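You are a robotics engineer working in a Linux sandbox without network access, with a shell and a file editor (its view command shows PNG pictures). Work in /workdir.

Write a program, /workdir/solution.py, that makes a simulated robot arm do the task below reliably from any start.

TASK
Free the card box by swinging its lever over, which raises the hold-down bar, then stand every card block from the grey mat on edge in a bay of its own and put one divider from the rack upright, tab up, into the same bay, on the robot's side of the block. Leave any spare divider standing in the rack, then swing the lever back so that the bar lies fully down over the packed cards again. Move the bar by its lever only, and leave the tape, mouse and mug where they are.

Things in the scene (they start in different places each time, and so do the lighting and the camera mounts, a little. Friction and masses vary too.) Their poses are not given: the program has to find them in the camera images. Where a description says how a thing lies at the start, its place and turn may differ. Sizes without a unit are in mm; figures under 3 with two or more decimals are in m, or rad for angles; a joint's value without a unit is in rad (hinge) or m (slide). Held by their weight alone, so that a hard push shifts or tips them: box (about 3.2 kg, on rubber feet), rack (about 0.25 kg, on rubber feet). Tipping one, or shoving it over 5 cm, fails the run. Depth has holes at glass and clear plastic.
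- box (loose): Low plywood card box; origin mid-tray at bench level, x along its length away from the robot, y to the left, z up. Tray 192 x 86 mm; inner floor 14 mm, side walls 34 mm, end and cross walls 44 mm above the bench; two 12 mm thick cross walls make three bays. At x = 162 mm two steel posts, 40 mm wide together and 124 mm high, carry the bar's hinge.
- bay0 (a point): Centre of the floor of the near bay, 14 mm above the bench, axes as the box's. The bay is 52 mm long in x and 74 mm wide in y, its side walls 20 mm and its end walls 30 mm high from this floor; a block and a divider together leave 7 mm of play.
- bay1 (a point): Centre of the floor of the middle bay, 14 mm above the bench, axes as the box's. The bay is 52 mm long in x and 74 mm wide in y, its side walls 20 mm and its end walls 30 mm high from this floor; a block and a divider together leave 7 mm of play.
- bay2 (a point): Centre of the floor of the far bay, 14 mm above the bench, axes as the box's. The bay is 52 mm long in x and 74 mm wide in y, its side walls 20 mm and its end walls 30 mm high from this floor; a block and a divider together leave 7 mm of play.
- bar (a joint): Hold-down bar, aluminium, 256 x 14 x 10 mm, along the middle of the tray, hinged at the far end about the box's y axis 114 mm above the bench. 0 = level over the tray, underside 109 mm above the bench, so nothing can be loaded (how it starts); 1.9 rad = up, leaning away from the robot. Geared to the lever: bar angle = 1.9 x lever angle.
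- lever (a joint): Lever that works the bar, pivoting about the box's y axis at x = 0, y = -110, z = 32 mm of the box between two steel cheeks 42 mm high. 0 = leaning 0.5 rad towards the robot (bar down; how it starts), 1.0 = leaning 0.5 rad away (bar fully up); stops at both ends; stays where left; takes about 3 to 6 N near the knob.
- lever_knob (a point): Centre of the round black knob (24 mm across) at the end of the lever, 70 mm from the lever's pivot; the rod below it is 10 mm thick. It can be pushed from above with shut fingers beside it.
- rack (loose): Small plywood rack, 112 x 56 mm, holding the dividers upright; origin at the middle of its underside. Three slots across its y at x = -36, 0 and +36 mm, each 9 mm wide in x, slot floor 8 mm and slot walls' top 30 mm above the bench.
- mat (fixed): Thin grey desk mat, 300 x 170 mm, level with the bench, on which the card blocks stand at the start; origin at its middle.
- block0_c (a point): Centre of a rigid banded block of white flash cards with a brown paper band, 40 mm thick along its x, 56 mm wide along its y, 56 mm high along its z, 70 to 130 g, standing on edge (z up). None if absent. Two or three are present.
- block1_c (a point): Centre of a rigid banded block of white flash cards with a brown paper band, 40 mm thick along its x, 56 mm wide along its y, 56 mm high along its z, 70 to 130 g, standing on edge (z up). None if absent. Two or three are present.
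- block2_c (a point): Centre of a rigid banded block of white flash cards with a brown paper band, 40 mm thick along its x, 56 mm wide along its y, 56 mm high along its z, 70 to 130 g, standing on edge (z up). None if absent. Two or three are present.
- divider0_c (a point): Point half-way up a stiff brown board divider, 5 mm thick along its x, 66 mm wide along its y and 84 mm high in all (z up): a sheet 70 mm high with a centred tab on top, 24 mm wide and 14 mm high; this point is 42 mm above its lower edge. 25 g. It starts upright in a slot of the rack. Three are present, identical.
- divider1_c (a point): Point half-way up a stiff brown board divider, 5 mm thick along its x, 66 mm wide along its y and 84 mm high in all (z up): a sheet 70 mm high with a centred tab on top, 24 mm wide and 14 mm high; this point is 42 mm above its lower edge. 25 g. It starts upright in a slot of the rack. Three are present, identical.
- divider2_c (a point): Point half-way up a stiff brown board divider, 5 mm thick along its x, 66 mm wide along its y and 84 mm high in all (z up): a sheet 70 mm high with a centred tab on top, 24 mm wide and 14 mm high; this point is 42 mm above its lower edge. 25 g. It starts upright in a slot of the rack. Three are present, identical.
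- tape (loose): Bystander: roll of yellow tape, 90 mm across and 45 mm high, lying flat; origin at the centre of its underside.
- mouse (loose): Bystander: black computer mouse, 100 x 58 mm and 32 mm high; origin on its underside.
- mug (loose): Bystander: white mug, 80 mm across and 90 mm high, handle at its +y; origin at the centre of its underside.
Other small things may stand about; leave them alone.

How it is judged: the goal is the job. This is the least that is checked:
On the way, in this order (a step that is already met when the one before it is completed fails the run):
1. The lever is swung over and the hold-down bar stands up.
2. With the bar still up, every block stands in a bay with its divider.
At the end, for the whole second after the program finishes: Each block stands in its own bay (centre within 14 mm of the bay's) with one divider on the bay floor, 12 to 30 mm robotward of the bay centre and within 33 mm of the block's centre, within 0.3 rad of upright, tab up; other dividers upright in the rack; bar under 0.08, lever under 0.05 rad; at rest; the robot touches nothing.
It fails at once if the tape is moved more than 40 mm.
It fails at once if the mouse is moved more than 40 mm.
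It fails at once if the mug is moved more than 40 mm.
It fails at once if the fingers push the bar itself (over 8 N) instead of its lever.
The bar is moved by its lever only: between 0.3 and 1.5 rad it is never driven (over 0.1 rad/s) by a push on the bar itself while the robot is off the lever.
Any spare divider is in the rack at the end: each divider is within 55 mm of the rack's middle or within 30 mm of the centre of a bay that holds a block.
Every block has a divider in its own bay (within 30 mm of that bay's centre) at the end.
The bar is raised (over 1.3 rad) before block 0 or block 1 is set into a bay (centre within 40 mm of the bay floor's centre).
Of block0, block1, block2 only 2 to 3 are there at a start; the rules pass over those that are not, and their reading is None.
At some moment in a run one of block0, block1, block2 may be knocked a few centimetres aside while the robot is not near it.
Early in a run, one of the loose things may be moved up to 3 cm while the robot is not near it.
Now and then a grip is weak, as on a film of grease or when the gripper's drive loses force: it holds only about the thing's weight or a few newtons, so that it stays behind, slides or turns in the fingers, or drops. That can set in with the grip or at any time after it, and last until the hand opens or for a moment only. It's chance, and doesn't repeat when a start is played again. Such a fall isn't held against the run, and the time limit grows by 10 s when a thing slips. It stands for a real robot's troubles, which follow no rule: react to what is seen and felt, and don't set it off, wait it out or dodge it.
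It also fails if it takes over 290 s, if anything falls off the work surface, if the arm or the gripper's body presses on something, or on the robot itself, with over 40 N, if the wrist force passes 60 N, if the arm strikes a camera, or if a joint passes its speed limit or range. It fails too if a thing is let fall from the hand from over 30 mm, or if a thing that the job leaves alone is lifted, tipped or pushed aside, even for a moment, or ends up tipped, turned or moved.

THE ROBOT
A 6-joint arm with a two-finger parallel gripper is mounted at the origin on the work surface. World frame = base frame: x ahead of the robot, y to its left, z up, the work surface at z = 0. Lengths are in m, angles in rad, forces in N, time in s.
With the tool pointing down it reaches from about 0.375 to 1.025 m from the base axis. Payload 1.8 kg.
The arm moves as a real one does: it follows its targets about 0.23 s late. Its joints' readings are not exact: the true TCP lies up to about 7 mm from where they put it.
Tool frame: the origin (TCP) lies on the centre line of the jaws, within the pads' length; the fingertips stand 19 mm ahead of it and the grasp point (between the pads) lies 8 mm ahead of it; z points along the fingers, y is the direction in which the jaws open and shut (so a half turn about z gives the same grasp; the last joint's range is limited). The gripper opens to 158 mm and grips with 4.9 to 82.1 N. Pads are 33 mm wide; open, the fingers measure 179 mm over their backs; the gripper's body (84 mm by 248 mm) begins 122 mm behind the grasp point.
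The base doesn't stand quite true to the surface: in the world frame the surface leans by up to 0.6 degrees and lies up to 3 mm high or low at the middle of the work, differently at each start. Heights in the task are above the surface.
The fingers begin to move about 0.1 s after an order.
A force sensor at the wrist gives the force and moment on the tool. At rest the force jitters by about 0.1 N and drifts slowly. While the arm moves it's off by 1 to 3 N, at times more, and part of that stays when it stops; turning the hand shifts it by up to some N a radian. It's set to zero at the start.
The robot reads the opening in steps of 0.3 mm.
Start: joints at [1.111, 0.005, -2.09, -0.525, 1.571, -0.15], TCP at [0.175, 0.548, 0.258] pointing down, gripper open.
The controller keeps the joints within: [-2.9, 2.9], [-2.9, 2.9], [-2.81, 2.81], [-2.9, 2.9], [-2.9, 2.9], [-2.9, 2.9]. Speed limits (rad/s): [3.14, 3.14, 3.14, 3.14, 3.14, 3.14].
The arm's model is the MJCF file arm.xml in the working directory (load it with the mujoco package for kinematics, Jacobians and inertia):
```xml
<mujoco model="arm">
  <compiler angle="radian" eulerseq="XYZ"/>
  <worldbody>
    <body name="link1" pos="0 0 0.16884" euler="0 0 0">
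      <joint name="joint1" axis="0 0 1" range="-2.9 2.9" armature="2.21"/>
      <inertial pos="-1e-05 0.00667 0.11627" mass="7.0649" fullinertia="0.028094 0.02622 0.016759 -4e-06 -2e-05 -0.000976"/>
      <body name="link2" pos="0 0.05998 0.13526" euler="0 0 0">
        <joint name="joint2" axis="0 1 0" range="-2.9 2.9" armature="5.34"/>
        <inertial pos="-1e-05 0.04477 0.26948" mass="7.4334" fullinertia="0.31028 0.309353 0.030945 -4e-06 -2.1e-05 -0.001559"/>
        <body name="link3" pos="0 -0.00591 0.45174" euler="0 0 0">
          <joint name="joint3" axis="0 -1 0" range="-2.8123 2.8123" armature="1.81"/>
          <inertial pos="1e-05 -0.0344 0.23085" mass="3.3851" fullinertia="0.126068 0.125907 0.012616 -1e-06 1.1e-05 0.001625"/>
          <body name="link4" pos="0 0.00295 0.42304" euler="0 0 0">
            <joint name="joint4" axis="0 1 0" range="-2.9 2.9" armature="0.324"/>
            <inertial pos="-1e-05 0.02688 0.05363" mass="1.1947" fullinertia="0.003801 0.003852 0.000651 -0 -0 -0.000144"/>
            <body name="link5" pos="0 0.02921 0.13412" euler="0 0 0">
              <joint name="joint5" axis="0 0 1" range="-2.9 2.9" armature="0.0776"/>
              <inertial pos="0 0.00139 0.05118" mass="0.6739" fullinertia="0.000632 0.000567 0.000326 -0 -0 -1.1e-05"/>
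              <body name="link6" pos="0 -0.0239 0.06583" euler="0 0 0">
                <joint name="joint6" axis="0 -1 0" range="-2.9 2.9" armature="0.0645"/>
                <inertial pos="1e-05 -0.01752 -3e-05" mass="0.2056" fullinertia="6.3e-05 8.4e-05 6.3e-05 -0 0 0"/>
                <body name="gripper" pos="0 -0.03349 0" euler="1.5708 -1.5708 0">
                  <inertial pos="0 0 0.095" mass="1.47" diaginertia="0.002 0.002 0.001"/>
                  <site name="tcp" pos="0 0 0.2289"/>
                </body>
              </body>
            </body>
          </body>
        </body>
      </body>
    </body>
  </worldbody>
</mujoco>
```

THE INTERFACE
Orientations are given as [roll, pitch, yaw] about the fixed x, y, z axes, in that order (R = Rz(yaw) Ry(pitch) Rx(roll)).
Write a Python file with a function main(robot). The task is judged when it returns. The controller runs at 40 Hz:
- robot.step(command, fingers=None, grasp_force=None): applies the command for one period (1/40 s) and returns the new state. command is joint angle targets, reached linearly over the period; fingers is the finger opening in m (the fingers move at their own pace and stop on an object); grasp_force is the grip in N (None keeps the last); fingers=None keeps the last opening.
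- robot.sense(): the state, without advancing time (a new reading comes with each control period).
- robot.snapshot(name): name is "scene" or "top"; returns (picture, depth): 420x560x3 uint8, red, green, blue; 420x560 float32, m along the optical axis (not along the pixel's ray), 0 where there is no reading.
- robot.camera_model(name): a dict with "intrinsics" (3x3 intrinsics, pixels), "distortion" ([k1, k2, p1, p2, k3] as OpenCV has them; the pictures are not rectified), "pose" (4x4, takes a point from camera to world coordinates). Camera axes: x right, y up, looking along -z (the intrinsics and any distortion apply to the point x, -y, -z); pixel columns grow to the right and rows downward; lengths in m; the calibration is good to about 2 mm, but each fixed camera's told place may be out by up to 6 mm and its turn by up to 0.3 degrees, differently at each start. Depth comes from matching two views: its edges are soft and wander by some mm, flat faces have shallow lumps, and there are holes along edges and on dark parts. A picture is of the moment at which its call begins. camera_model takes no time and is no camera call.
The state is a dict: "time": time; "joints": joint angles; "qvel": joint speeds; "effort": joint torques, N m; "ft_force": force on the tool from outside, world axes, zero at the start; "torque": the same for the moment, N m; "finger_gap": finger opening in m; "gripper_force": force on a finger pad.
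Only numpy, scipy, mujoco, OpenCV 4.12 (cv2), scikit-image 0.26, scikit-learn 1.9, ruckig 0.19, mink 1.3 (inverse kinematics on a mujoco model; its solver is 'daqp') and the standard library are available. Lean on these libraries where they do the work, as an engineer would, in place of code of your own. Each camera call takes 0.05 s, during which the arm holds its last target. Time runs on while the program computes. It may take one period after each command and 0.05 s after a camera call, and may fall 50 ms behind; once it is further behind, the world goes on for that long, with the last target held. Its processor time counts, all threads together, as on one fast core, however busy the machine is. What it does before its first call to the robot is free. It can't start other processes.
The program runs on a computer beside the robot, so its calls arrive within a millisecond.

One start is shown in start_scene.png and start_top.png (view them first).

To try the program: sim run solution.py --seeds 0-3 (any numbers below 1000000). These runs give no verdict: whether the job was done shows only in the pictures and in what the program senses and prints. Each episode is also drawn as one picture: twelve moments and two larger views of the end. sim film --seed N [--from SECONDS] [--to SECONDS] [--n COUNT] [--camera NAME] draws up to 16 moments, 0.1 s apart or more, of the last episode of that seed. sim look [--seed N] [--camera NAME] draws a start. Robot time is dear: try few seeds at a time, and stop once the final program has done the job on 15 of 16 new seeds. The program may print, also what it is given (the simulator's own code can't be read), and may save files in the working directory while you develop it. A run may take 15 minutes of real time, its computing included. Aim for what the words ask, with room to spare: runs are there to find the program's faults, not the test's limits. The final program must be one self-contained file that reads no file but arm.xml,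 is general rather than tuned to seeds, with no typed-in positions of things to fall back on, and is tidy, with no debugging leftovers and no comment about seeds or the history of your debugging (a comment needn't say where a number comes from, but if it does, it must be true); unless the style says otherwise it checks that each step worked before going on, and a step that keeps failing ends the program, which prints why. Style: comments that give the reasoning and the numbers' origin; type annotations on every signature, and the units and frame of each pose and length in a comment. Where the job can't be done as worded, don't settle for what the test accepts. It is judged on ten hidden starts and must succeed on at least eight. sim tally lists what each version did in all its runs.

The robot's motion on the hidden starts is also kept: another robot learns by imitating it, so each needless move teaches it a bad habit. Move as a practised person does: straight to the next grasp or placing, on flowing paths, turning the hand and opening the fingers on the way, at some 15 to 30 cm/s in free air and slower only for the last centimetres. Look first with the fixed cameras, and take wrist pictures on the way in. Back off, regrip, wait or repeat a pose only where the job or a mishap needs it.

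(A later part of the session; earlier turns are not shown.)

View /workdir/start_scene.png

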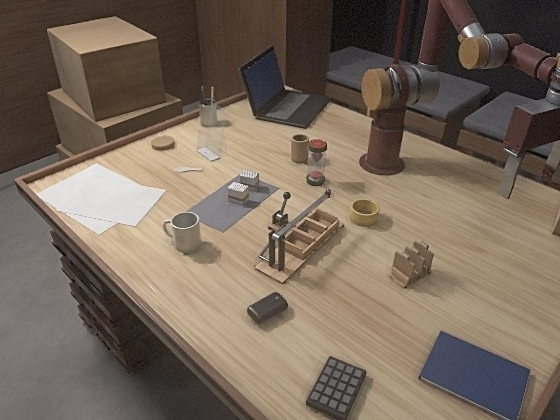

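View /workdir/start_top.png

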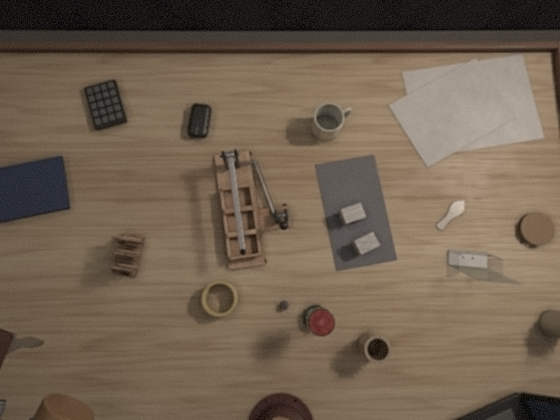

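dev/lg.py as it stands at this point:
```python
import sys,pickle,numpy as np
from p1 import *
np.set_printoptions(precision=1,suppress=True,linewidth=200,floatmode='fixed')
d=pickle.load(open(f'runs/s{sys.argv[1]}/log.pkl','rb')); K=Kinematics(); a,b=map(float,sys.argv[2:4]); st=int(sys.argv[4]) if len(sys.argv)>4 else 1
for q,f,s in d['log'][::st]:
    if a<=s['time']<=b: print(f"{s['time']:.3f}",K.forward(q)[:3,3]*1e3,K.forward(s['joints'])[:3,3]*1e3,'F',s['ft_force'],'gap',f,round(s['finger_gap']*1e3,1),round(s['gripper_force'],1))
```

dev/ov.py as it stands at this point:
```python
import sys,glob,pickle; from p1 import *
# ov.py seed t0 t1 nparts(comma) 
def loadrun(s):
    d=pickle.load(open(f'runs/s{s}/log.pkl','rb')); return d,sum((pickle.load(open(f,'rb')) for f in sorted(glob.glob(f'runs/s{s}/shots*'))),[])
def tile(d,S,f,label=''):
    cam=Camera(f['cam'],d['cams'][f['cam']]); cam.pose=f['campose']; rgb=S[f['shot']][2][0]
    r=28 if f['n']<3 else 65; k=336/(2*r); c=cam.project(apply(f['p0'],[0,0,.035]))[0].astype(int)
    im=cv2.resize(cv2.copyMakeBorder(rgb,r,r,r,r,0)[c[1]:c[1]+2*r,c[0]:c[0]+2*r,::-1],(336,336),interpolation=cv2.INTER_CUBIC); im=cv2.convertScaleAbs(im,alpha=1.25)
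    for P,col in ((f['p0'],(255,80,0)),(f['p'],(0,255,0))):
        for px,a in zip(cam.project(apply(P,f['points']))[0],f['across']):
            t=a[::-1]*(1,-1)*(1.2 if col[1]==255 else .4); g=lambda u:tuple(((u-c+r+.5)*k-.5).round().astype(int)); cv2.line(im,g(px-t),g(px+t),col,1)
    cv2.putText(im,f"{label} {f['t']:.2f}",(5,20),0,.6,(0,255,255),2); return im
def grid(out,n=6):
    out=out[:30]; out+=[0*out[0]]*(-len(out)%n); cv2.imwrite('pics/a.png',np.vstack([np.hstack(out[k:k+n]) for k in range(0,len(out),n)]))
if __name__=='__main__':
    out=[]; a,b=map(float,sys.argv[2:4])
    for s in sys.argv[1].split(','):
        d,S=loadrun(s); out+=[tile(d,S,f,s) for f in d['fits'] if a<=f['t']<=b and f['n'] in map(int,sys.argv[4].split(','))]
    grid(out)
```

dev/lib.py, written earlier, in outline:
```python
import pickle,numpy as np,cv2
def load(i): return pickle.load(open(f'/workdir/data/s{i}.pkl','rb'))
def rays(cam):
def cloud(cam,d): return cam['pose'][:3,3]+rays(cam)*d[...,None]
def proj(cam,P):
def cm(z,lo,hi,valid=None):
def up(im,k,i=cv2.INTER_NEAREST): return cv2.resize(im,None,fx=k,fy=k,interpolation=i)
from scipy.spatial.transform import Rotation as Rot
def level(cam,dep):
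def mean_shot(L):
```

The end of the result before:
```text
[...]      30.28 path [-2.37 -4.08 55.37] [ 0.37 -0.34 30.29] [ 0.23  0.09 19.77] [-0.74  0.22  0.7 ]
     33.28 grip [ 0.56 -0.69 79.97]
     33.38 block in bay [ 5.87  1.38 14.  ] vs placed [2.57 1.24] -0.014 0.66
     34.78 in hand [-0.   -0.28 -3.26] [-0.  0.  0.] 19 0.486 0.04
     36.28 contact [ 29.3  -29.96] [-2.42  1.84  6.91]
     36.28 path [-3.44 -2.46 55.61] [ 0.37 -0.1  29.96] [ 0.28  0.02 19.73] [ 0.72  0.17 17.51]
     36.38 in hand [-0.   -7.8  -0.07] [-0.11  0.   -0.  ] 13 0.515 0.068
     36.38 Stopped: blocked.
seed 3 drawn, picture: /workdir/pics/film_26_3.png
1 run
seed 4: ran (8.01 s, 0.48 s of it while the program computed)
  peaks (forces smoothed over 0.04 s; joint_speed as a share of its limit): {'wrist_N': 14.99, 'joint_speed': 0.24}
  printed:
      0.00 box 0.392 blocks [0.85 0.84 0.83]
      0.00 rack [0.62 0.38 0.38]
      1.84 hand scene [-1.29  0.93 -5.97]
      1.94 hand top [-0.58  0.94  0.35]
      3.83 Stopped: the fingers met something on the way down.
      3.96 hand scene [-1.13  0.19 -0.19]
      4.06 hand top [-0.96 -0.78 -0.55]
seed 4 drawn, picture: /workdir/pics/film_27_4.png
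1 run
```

```bash
cd /workdir; python dev/lg.py 4 3.55 3.95; echo; python dev/lg.py 0 35.2 35.45; echo; python dev/lg.py 2 40.4 40.8; echo; python dev/lg.py 3 35.8 36.4 2; python - <<'E'
import sys; sys.path.insert(0,'dev')
from ov import *
out=[]
for s,a,b,n in (('2',23,45,(9,11,13)),('3',33,37,(2,))):
    d,S=loadrun(s); out+=[tile(d,S,f,s) for f in d['fits'] if a<=f['t']<=b and f['n'] in n and not(f['n']==9 and len(f['points'])>110)]
grid(out)
E
```

View /workdir/pics/a.png

```text
3.558 [ 501.4 -105.9  133.1] [490.9 -87.4 168.4] F [ 1.5 -1.6  1.8] gap 0.044 43.9 0.0
3.583 [ 501.1 -105.3  128.3] [492.7 -90.8 165.4] F [ 1.8 -0.4  2.1] gap 0.044 43.9 0.0
3.608 [ 500.9 -104.8  123.9] [494.0 -93.6 161.9] F [1.4 0.5 1.1] gap 0.044 43.9 0.0
3.633 [ 500.6 -104.4  119.9] [494.9 -95.9 158.0] F [ 0.3 -0.5 -0.4] gap 0.044 43.9 0.0
3.658 [ 500.5 -104.2  116.4] [495.9 -97.7 154.0] F [-1.1 -0.6 -2.5] gap 0.044 43.9 0.0
3.683 [ 500.5 -104.2  113.5] [497.2 -99.2 150.2] F [-0.3 -0.9 -1.0] gap 0.044 43.9 0.0
3.708 [ 500.5 -104.2  111.5] [ 498.7 -100.6  146.7] F [ 1.2 -0.3  0.6] gap 0.044 43.9 0.0
3.733 [ 500.5 -104.2  110.3] [ 499.8 -101.9  143.2] F [ 2.2 -1.4  1.6] gap 0.044 43.9 0.0
3.758 [ 500.5 -104.2  109.8] [ 500.4 -102.6  139.4] F [ 1.0 -0.9  0.9] gap 0.044 43.9 0.0
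3.783 [ 500.5 -104.2  109.6] [ 500.6 -103.0  135.3] F [ 0.9 -0.5 -0.0] gap 0.044 43.9 0.0
3.808 [ 500.5 -104.2  109.2] [ 500.3 -103.1  131.2] F [ 0.7 -1.1 -0.8] gap 0.044 43.9 0.0
3.833 [ 500.5 -104.2  108.2] [ 501.2 -103.6  128.9] F [-9.1  2.6 23.9] gap 0.044 43.9 10.8
3.858 [ 501.2 -103.6  128.9] [ 503.2 -104.0  128.0] F [0.6 0.2 6.5] gap 0.044 43.9 1.7
3.883 [ 501.2 -103.6  128.9] [ 504.5 -104.4  126.4] F [ 0.7  0.8 10.6] gap 0.044 43.9 4.2

35.217 [483.6  62.4 159.7] [478.9  47.1 180.6] F [-0.5  1.2  1.2] gap 0.0 4.9 15.0
35.242 [483.5  62.0 156.3] [479.5  49.5 179.3] F [-1.0  0.6  1.0] gap 0.0 4.9 15.0
35.267 [483.5  61.8 153.3] [480.4  51.4 177.8] F [-1.7  0.0  0.1] gap 0.0 4.9 15.0
35.292 [483.5  61.8 150.8] [481.8  53.0 176.3] F [-2.3  1.0  0.9] gap 0.0 4.9 15.0
35.317 [483.5  61.8 148.8] [483.4  54.2 174.8] F [0.2 0.9 1.3] gap 0.0 4.9 15.0
35.342 [483.6  61.8 147.6] [484.6  54.8 172.9] F [1.3 0.4 2.7] gap 0.0 4.9 15.0
35.367 [483.6  61.8 147.0] [485.2  55.2 170.5] F [1.1 0.1 2.3] gap 0.0 4.9 15.0
35.392 [485.2  55.2 170.5] [485.2  55.8 167.6] F [0.5 0.2 0.6] gap 0.0 4.9 15.0

40.408 [ 392.2 -409.9  107.6] [ 394.7 -401.2  138.5] F [-0.7 -1.9 -0.0] gap 0.026000000000000002 26.0 0.0
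40.433 [ 392.3 -409.7  104.1] [ 394.0 -402.9  135.2] F [-0.9 -0.3 -0.2] gap 0.026000000000000002 26.0 0.0
40.458 [ 392.3 -409.7  101.2] [ 393.6 -404.2  131.8] F [-1.8  0.3 -1.8] gap 0.026000000000000002 26.0 0.0
40.483 [ 392.3 -409.7   99.0] [ 393.6 -405.4  128.4] F [-2.6 -0.7 -1.8] gap 0.026000000000000002 26.0 0.0
40.508 [ 392.3 -409.7   97.5] [ 394.0 -406.8  125.4] F [-1.0 -1.0 -1.7] gap 0.026000000000000002 26.0 0.0
40.533 [ 392.3 -409.7   96.8] [ 394.3 -408.1  122.5] F [-0.0 -1.8 -0.8] gap 0.026000000000000002 26.0 0.0
40.558 [ 392.3 -409.7   96.6] [ 394.5 -409.1  119.5] F [ 0.0 -2.2 -0.8] gap 0.026000000000000002 26.0 0.0
40.583 [ 392.3 -409.7   96.1] [ 394.5 -409.6  116.3] F [ 0.4 -1.9 -1.6] gap 0.026000000000000002 26.0 0.0
40.608 [ 392.3 -409.7   95.1] [ 394.3 -409.6  113.0] F [ 0.6 -1.7 -1.4] gap 0.026000000000000002 26.0 0.0
40.633 [ 392.3 -409.7   93.9] [ 394.0 -409.3  109.9] F [ 0.4 -0.7 -1.8] gap 0.026000000000000002 26.0 0.6
40.658 [ 392.3 -409.7   92.7] [ 394.2 -410.3  108.5] F [-7.8  8.7 27.4] gap 0.026000000000000002 26.0 17.5
40.683 [ 394.2 -410.3  108.5] [ 396.4 -411.7  109.3] F [-1.1  5.2 16.9] gap 0.026000000000000002 26.0 8.0
40.708 [ 394.2 -410.3  108.5] [ 398.9 -413.3  109.8] F [ 0.3  5.3 25.9] gap 0.026000000000000002 26.0 11.6
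40.783 [ 394.2 -410.3  108.5] [ 400.6 -414.6  109.9] F [ 1.2  7.1 28.4] gap 0.026000000000000002 26.0 13.6

35.833 [534.7  -6.2 127.4] [534.8  -7.2 139.3] F [-0.1 -0.2  0.0] gap 0.0 4.9 10.2
35.883 [534.7  -6.2 124.9] [534.9  -6.8 136.4] F [0.1 0.4 0.1] gap 0.0 4.9 10.2
35.933 [534.8  -6.2 122.4] [534.9  -6.6 133.7] F [-0.4  0.9  0.3] gap 0.0 4.9 10.2
35.983 [534.8  -6.2 119.8] [535.0  -6.5 131.0] F [-0.1  0.1  0.4] gap 0.0 4.9 10.2
36.033 [534.8  -6.2 117.3] [535.0  -6.3 128.4] F [ 0.2  0.5 -0.2] gap 0.0 4.9 10.2
36.083 [534.9  -6.2 114.8] [535.0  -6.2 125.8] F [0.1 1.0 0.2] gap 0.0 4.9 10.2
36.133 [534.9  -6.2 112.3] [535.0  -6.2 123.2] F [ 0.3  0.3 -0.3] gap 0.0 4.9 10.2
36.183 [534.9  -6.2 109.8] [535.1  -6.2 120.6] F [ 0.2  1.2 -0.1] gap 0.0 4.9 10.2
36.233 [535.0  -6.2 107.3] [535.1  -6.2 118.1] F [-0.0  0.2 -0.1] gap 0.0 4.9 10.2
36.283 [535.0  -6.2 104.8] [535.5  -6.1 115.9] F [-2.4  1.8  6.9] gap 0.0 4.9 15.0
36.383 [535.5  -6.1 115.9] [537.7  -5.2 113.9] F [-4.5  4.3 14.7] gap 0.0 5.2 15.0
```

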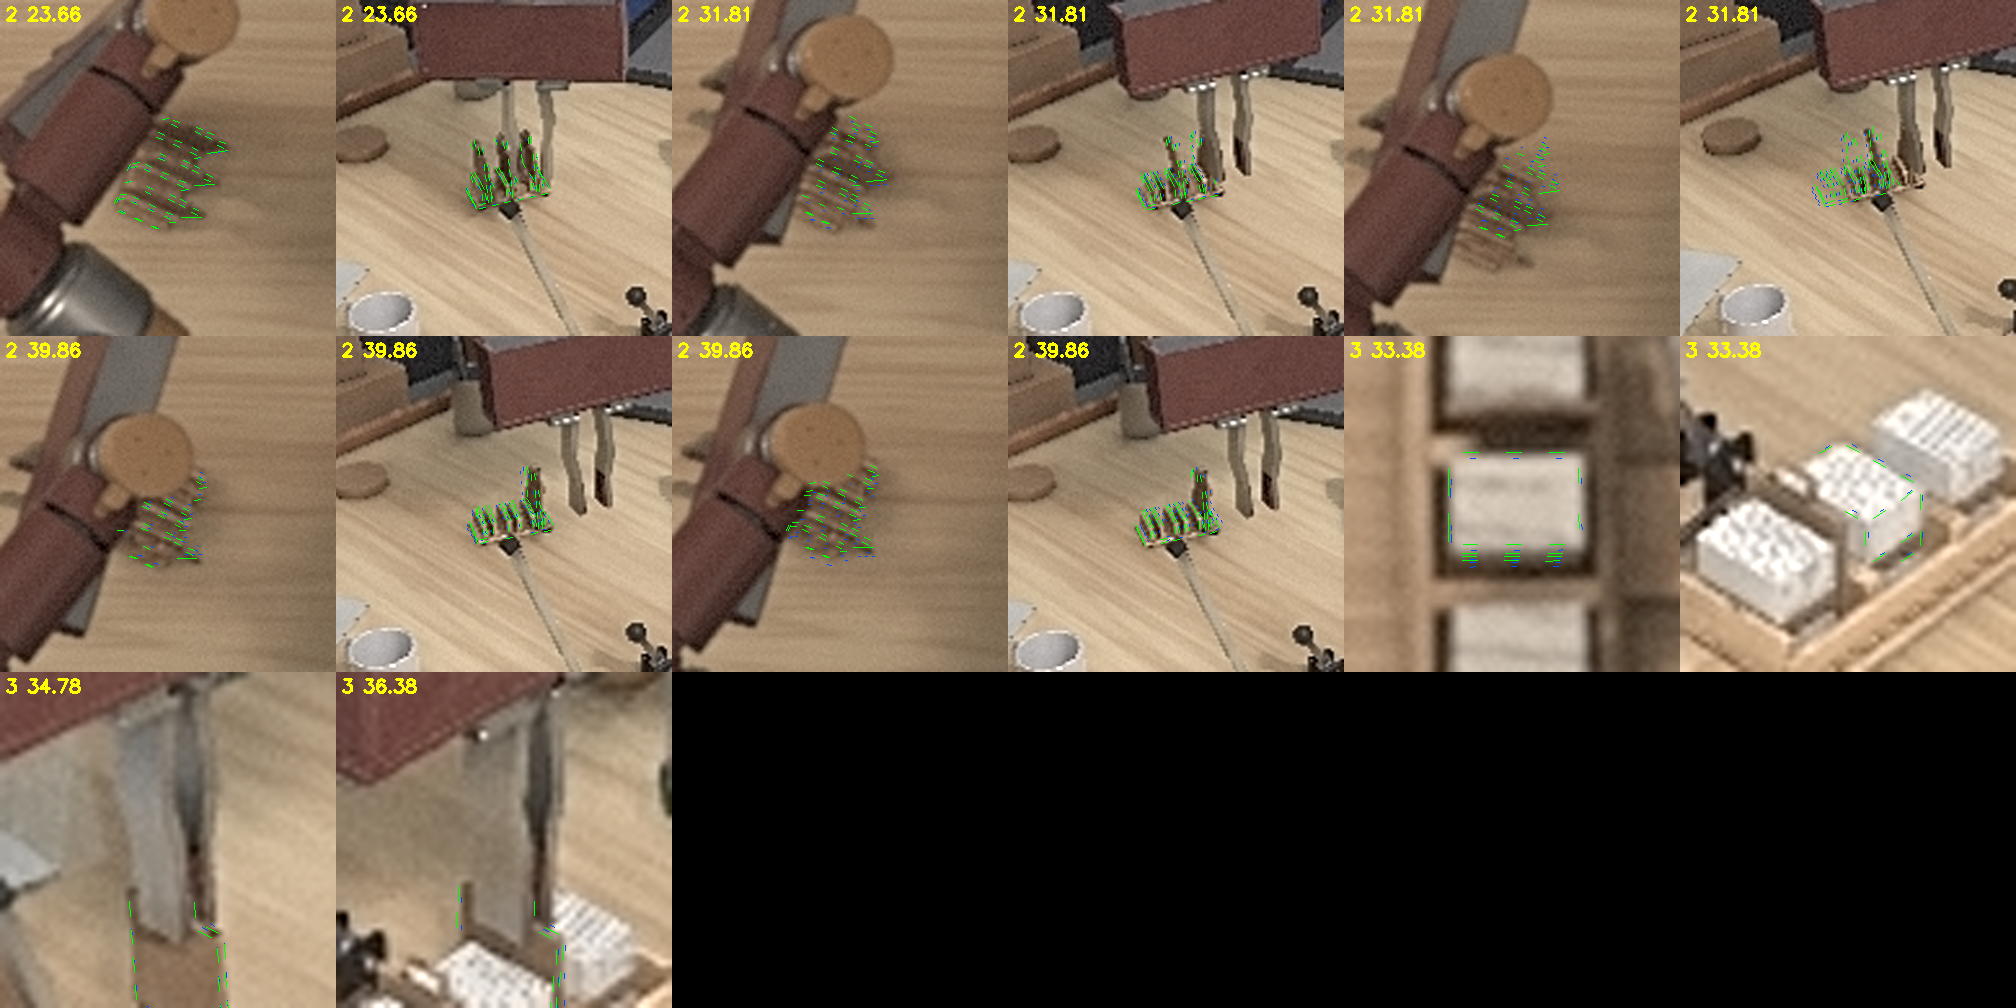

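```bash
cd /workdir; python dev/lg.py 2 32.85 34.0 2; python - <<'E'
import sys; sys.path.insert(0,'dev')
from ov import *
from lib import up
out=[]
d,S=loadrun('2')
for t in (23.4,29.3,37.4,40.9):
  for n,c in (('scene',(222,160)),('top',(440,257))):
    x=min((x for x in S if x[0]==n),key=lambda x:abs(x[1]['time']-t)); im=cv2.resize(x[2][0][c[1]-35:c[1]+35,c[0]-35:c[0]+35,::-1],(480,480),interpolation=cv2.INTER_CUBIC); cv2.putText(im,f"{x[1]['time']:.2f}",(5,20),0,.6,(0,255,255),2); out.append(im)
out=out[::2]+out[1::2]
d,S=loadrun('4')
F=[f for f in d['fits'] if f['n']==11]
print([(round(f['t'],2),f['cam'],(f['p'][:2,3]*1e3).round(1),round(yaw_of(f['p']),3)) for f in F])
out+=[cv2.resize(tile(d,S,f,'4'),(480,480)) for f in F[:1]+F[-2:]]
x=[x for x in S if x[0]=='scene' and x[1]['time']>3.8][0]; out.append(cv2.resize(x[2][0][140:260,200:320,::-1],(480,480),interpolation=cv2.INTER_CUBIC))
grid(out,4)
E
```

View /workdir/pics/a.png

```text
32.858 [ 427.2 -429.8   89.5] [ 427.9 -429.5   92.5] F [-0.6 -0.2 -1.9] gap 0.026000000000000002 26.0 0.0
32.908 [ 427.2 -429.8   89.5] [ 427.4 -429.2   90.8] F [-1.1 -0.6 -2.3] gap 0.0 26.0 0.0
33.008 [ 427.2 -429.8   89.5] [ 427.7 -429.8   90.4] F [ 0.1 -0.9 -1.2] gap 0.0 23.7 0.0
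33.108 [ 427.2 -429.7   89.6] [ 427.6 -430.1   90.3] F [-0.0  0.4 -0.0] gap 0.0 4.9 10.1
33.158 [ 427.2 -429.5   91.2] [ 427.4 -430.2   90.2] F [-0.9 -0.8 -0.5] gap 0.0 4.9 15.0
33.208 [ 427.2 -429.4   93.6] [ 427.4 -430.1   90.2] F [-0.4 -0.5 -0.1] gap 0.0 4.9 15.0
33.258 [ 427.2 -429.3   95.2] [ 427.4 -430.1   90.2] F [-0.5 -0.3  0.6] gap 0.0 4.9 15.0
33.308 [ 427.2 -429.3   96.7] [ 427.4 -430.1   90.2] F [-0.5 -0.6 -0.1] gap 0.0 4.9 15.0
33.358 [ 427.2 -429.2   97.2] [ 427.4 -430.0   90.3] F [ 0.3 -0.7 -2.0] gap 0.0 4.9 15.0
33.408 [ 427.2 -429.2   99.0] [ 426.9 -429.5   90.9] F [-0.7 -0.3 -2.1] gap 0.0 4.9 15.0
33.458 [ 427.2 -429.2  104.7] [ 426.8 -429.1   92.2] F [ 0.2 -0.7 -1.1] gap 0.0 4.9 15.0
33.508 [ 427.1 -429.2  113.6] [ 426.5 -428.7   93.5] F [ 0.2 -0.9 -1.0] gap 0.0 4.9 15.0
33.558 [ 427.1 -429.2  125.1] [ 425.5 -427.7   95.1] F [-0.1 -1.0 -2.2] gap 0.0 4.9 15.0
33.608 [ 427.0 -429.2  137.6] [ 424.8 -426.0   98.1] F [ 1.0 -0.5 -3.4] gap 0.0 4.9 15.0
33.658 [ 427.2 -427.8  150.0] [ 424.6 -425.6  104.0] F [ 0.5 -0.3 -2.9] gap 0.0 4.9 15.0
33.708 [ 428.0 -423.8  161.4] [ 424.5 -426.4  112.7] F [-0.9 -1.5 -2.2] gap 0.0 4.9 15.0
33.758 [ 429.4 -416.5  170.9] [ 424.8 -427.0  122.8] F [-0.9 -2.2 -2.7] gap 0.0 4.9 15.0
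33.808 [ 431.4 -406.4  177.7] [ 425.1 -426.6  133.7] F [ 0.2 -1.0 -1.4] gap 0.0 4.9 15.0
33.858 [ 433.9 -394.0  181.2] [ 424.5 -425.8  144.7] F [-2.8 -2.2 -1.9] gap 0.0 4.9 15.0
33.908 [ 436.7 -379.7  181.9] [ 425.0 -422.5  155.0] F [-2.6 -4.0 -1.2] gap 0.0 4.9 15.0
33.958 [ 439.7 -365.2  181.0] [ 427.2 -416.0  164.0] F [-1.3 -2.6 -1.8] gap 0.0 4.9 15.0
[(0, 'top', array([5.424e+02, 4.000e-01]), -0.171), (0, 'scene', array([545.7,  -0.6]), -0.171), (2.06, 'top', array([5.428e+02, 3.000e-01]), -0.172), (2.06, 'scene', array([5.428e+02, 3.000e-01]), -0.172), (3.08, 'top', array([5.431e+02, 5.000e-01]), -0.175), (3.08, 'scene', array([5.431e+02, 5.000e-01]), -0.175)]
```

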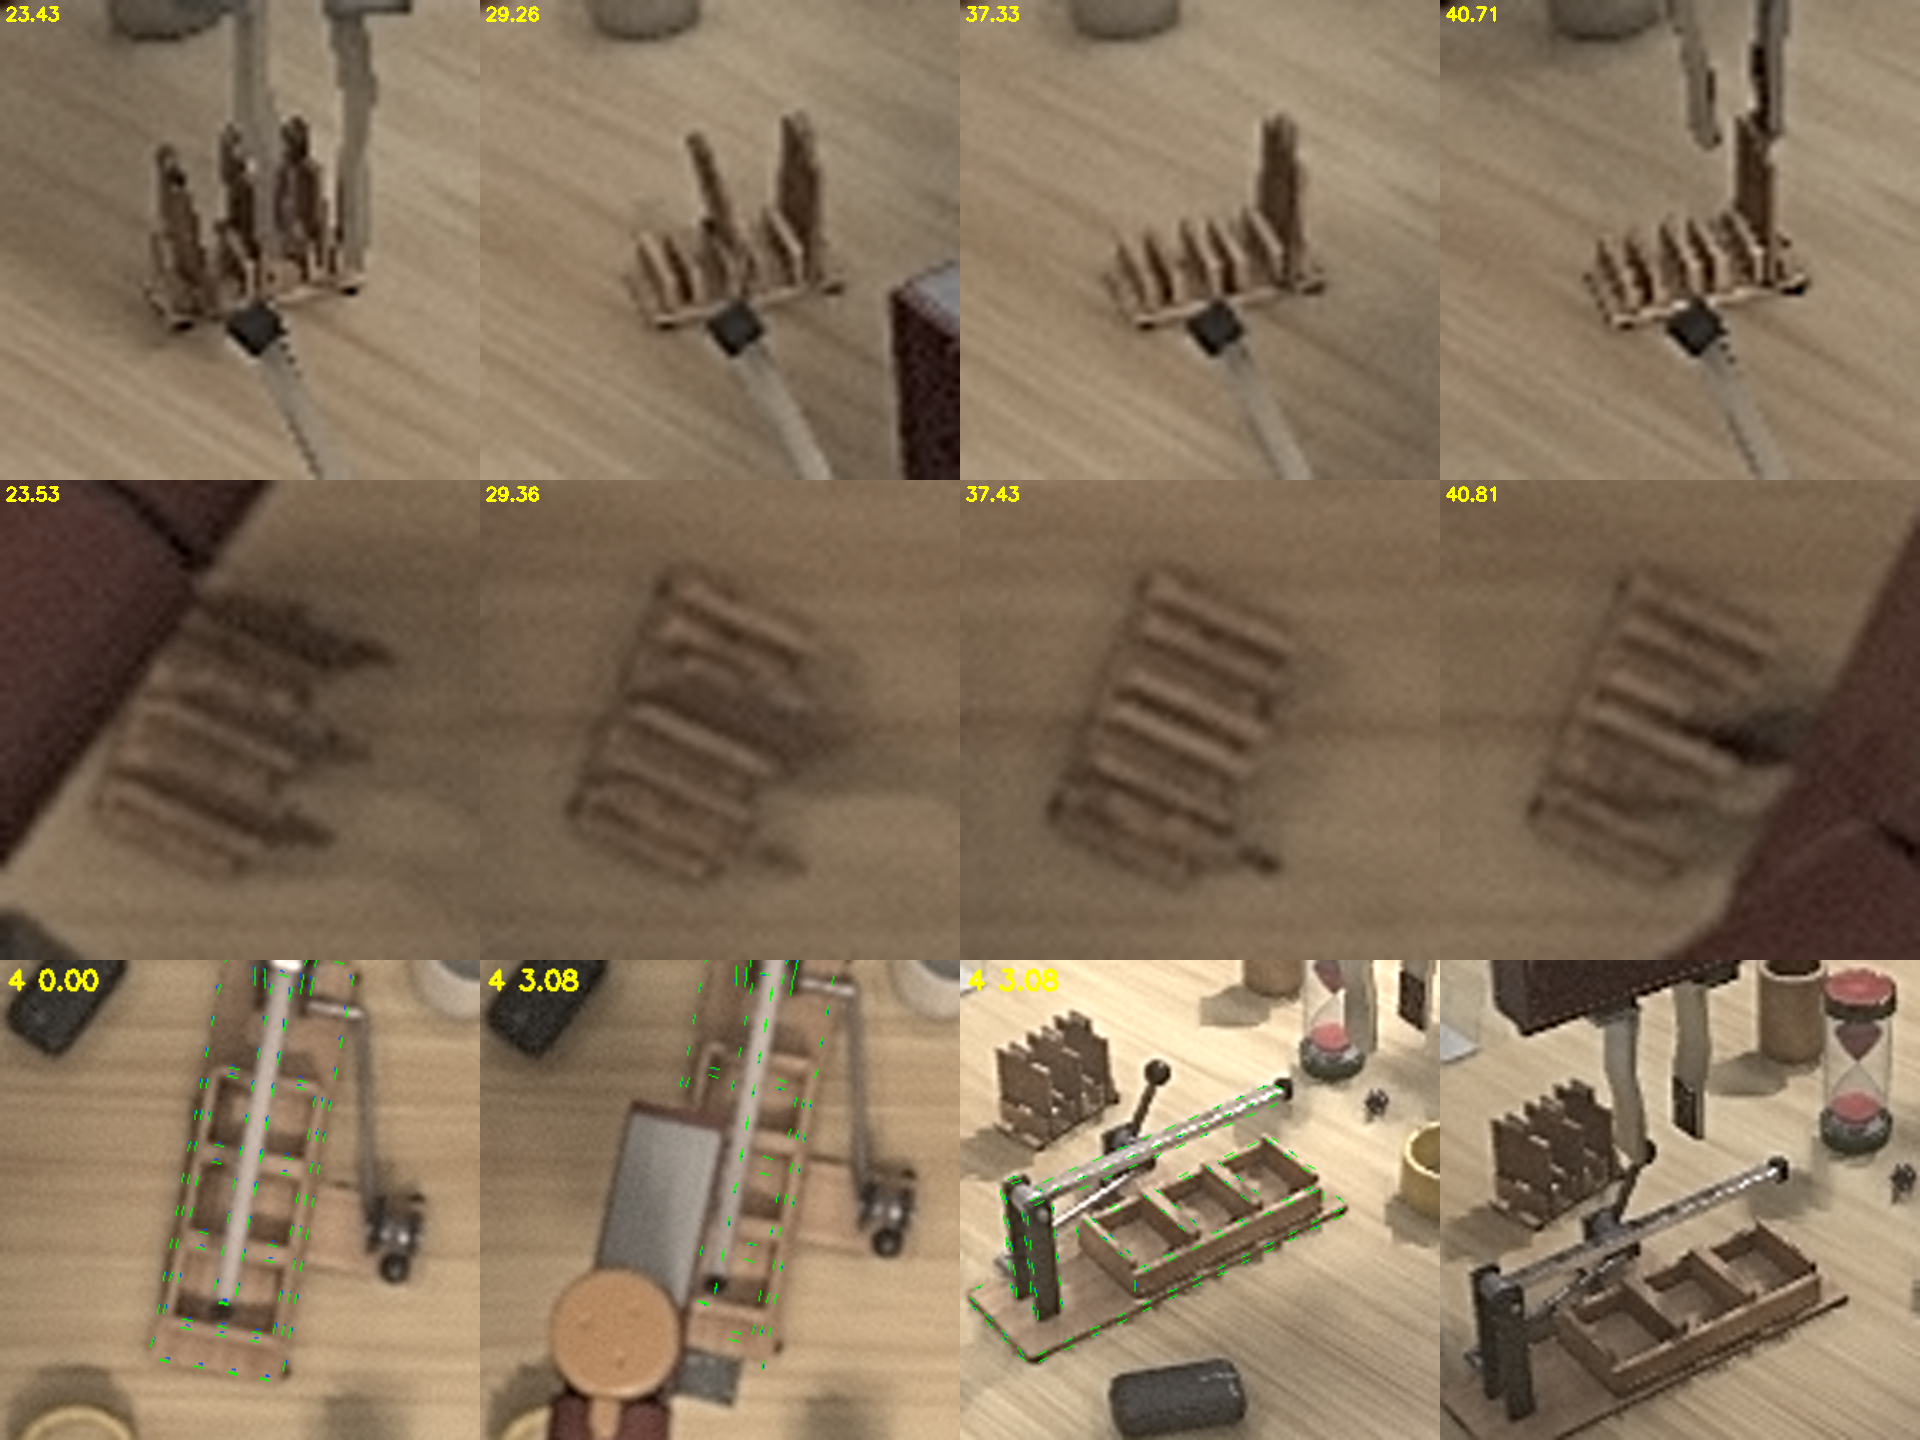

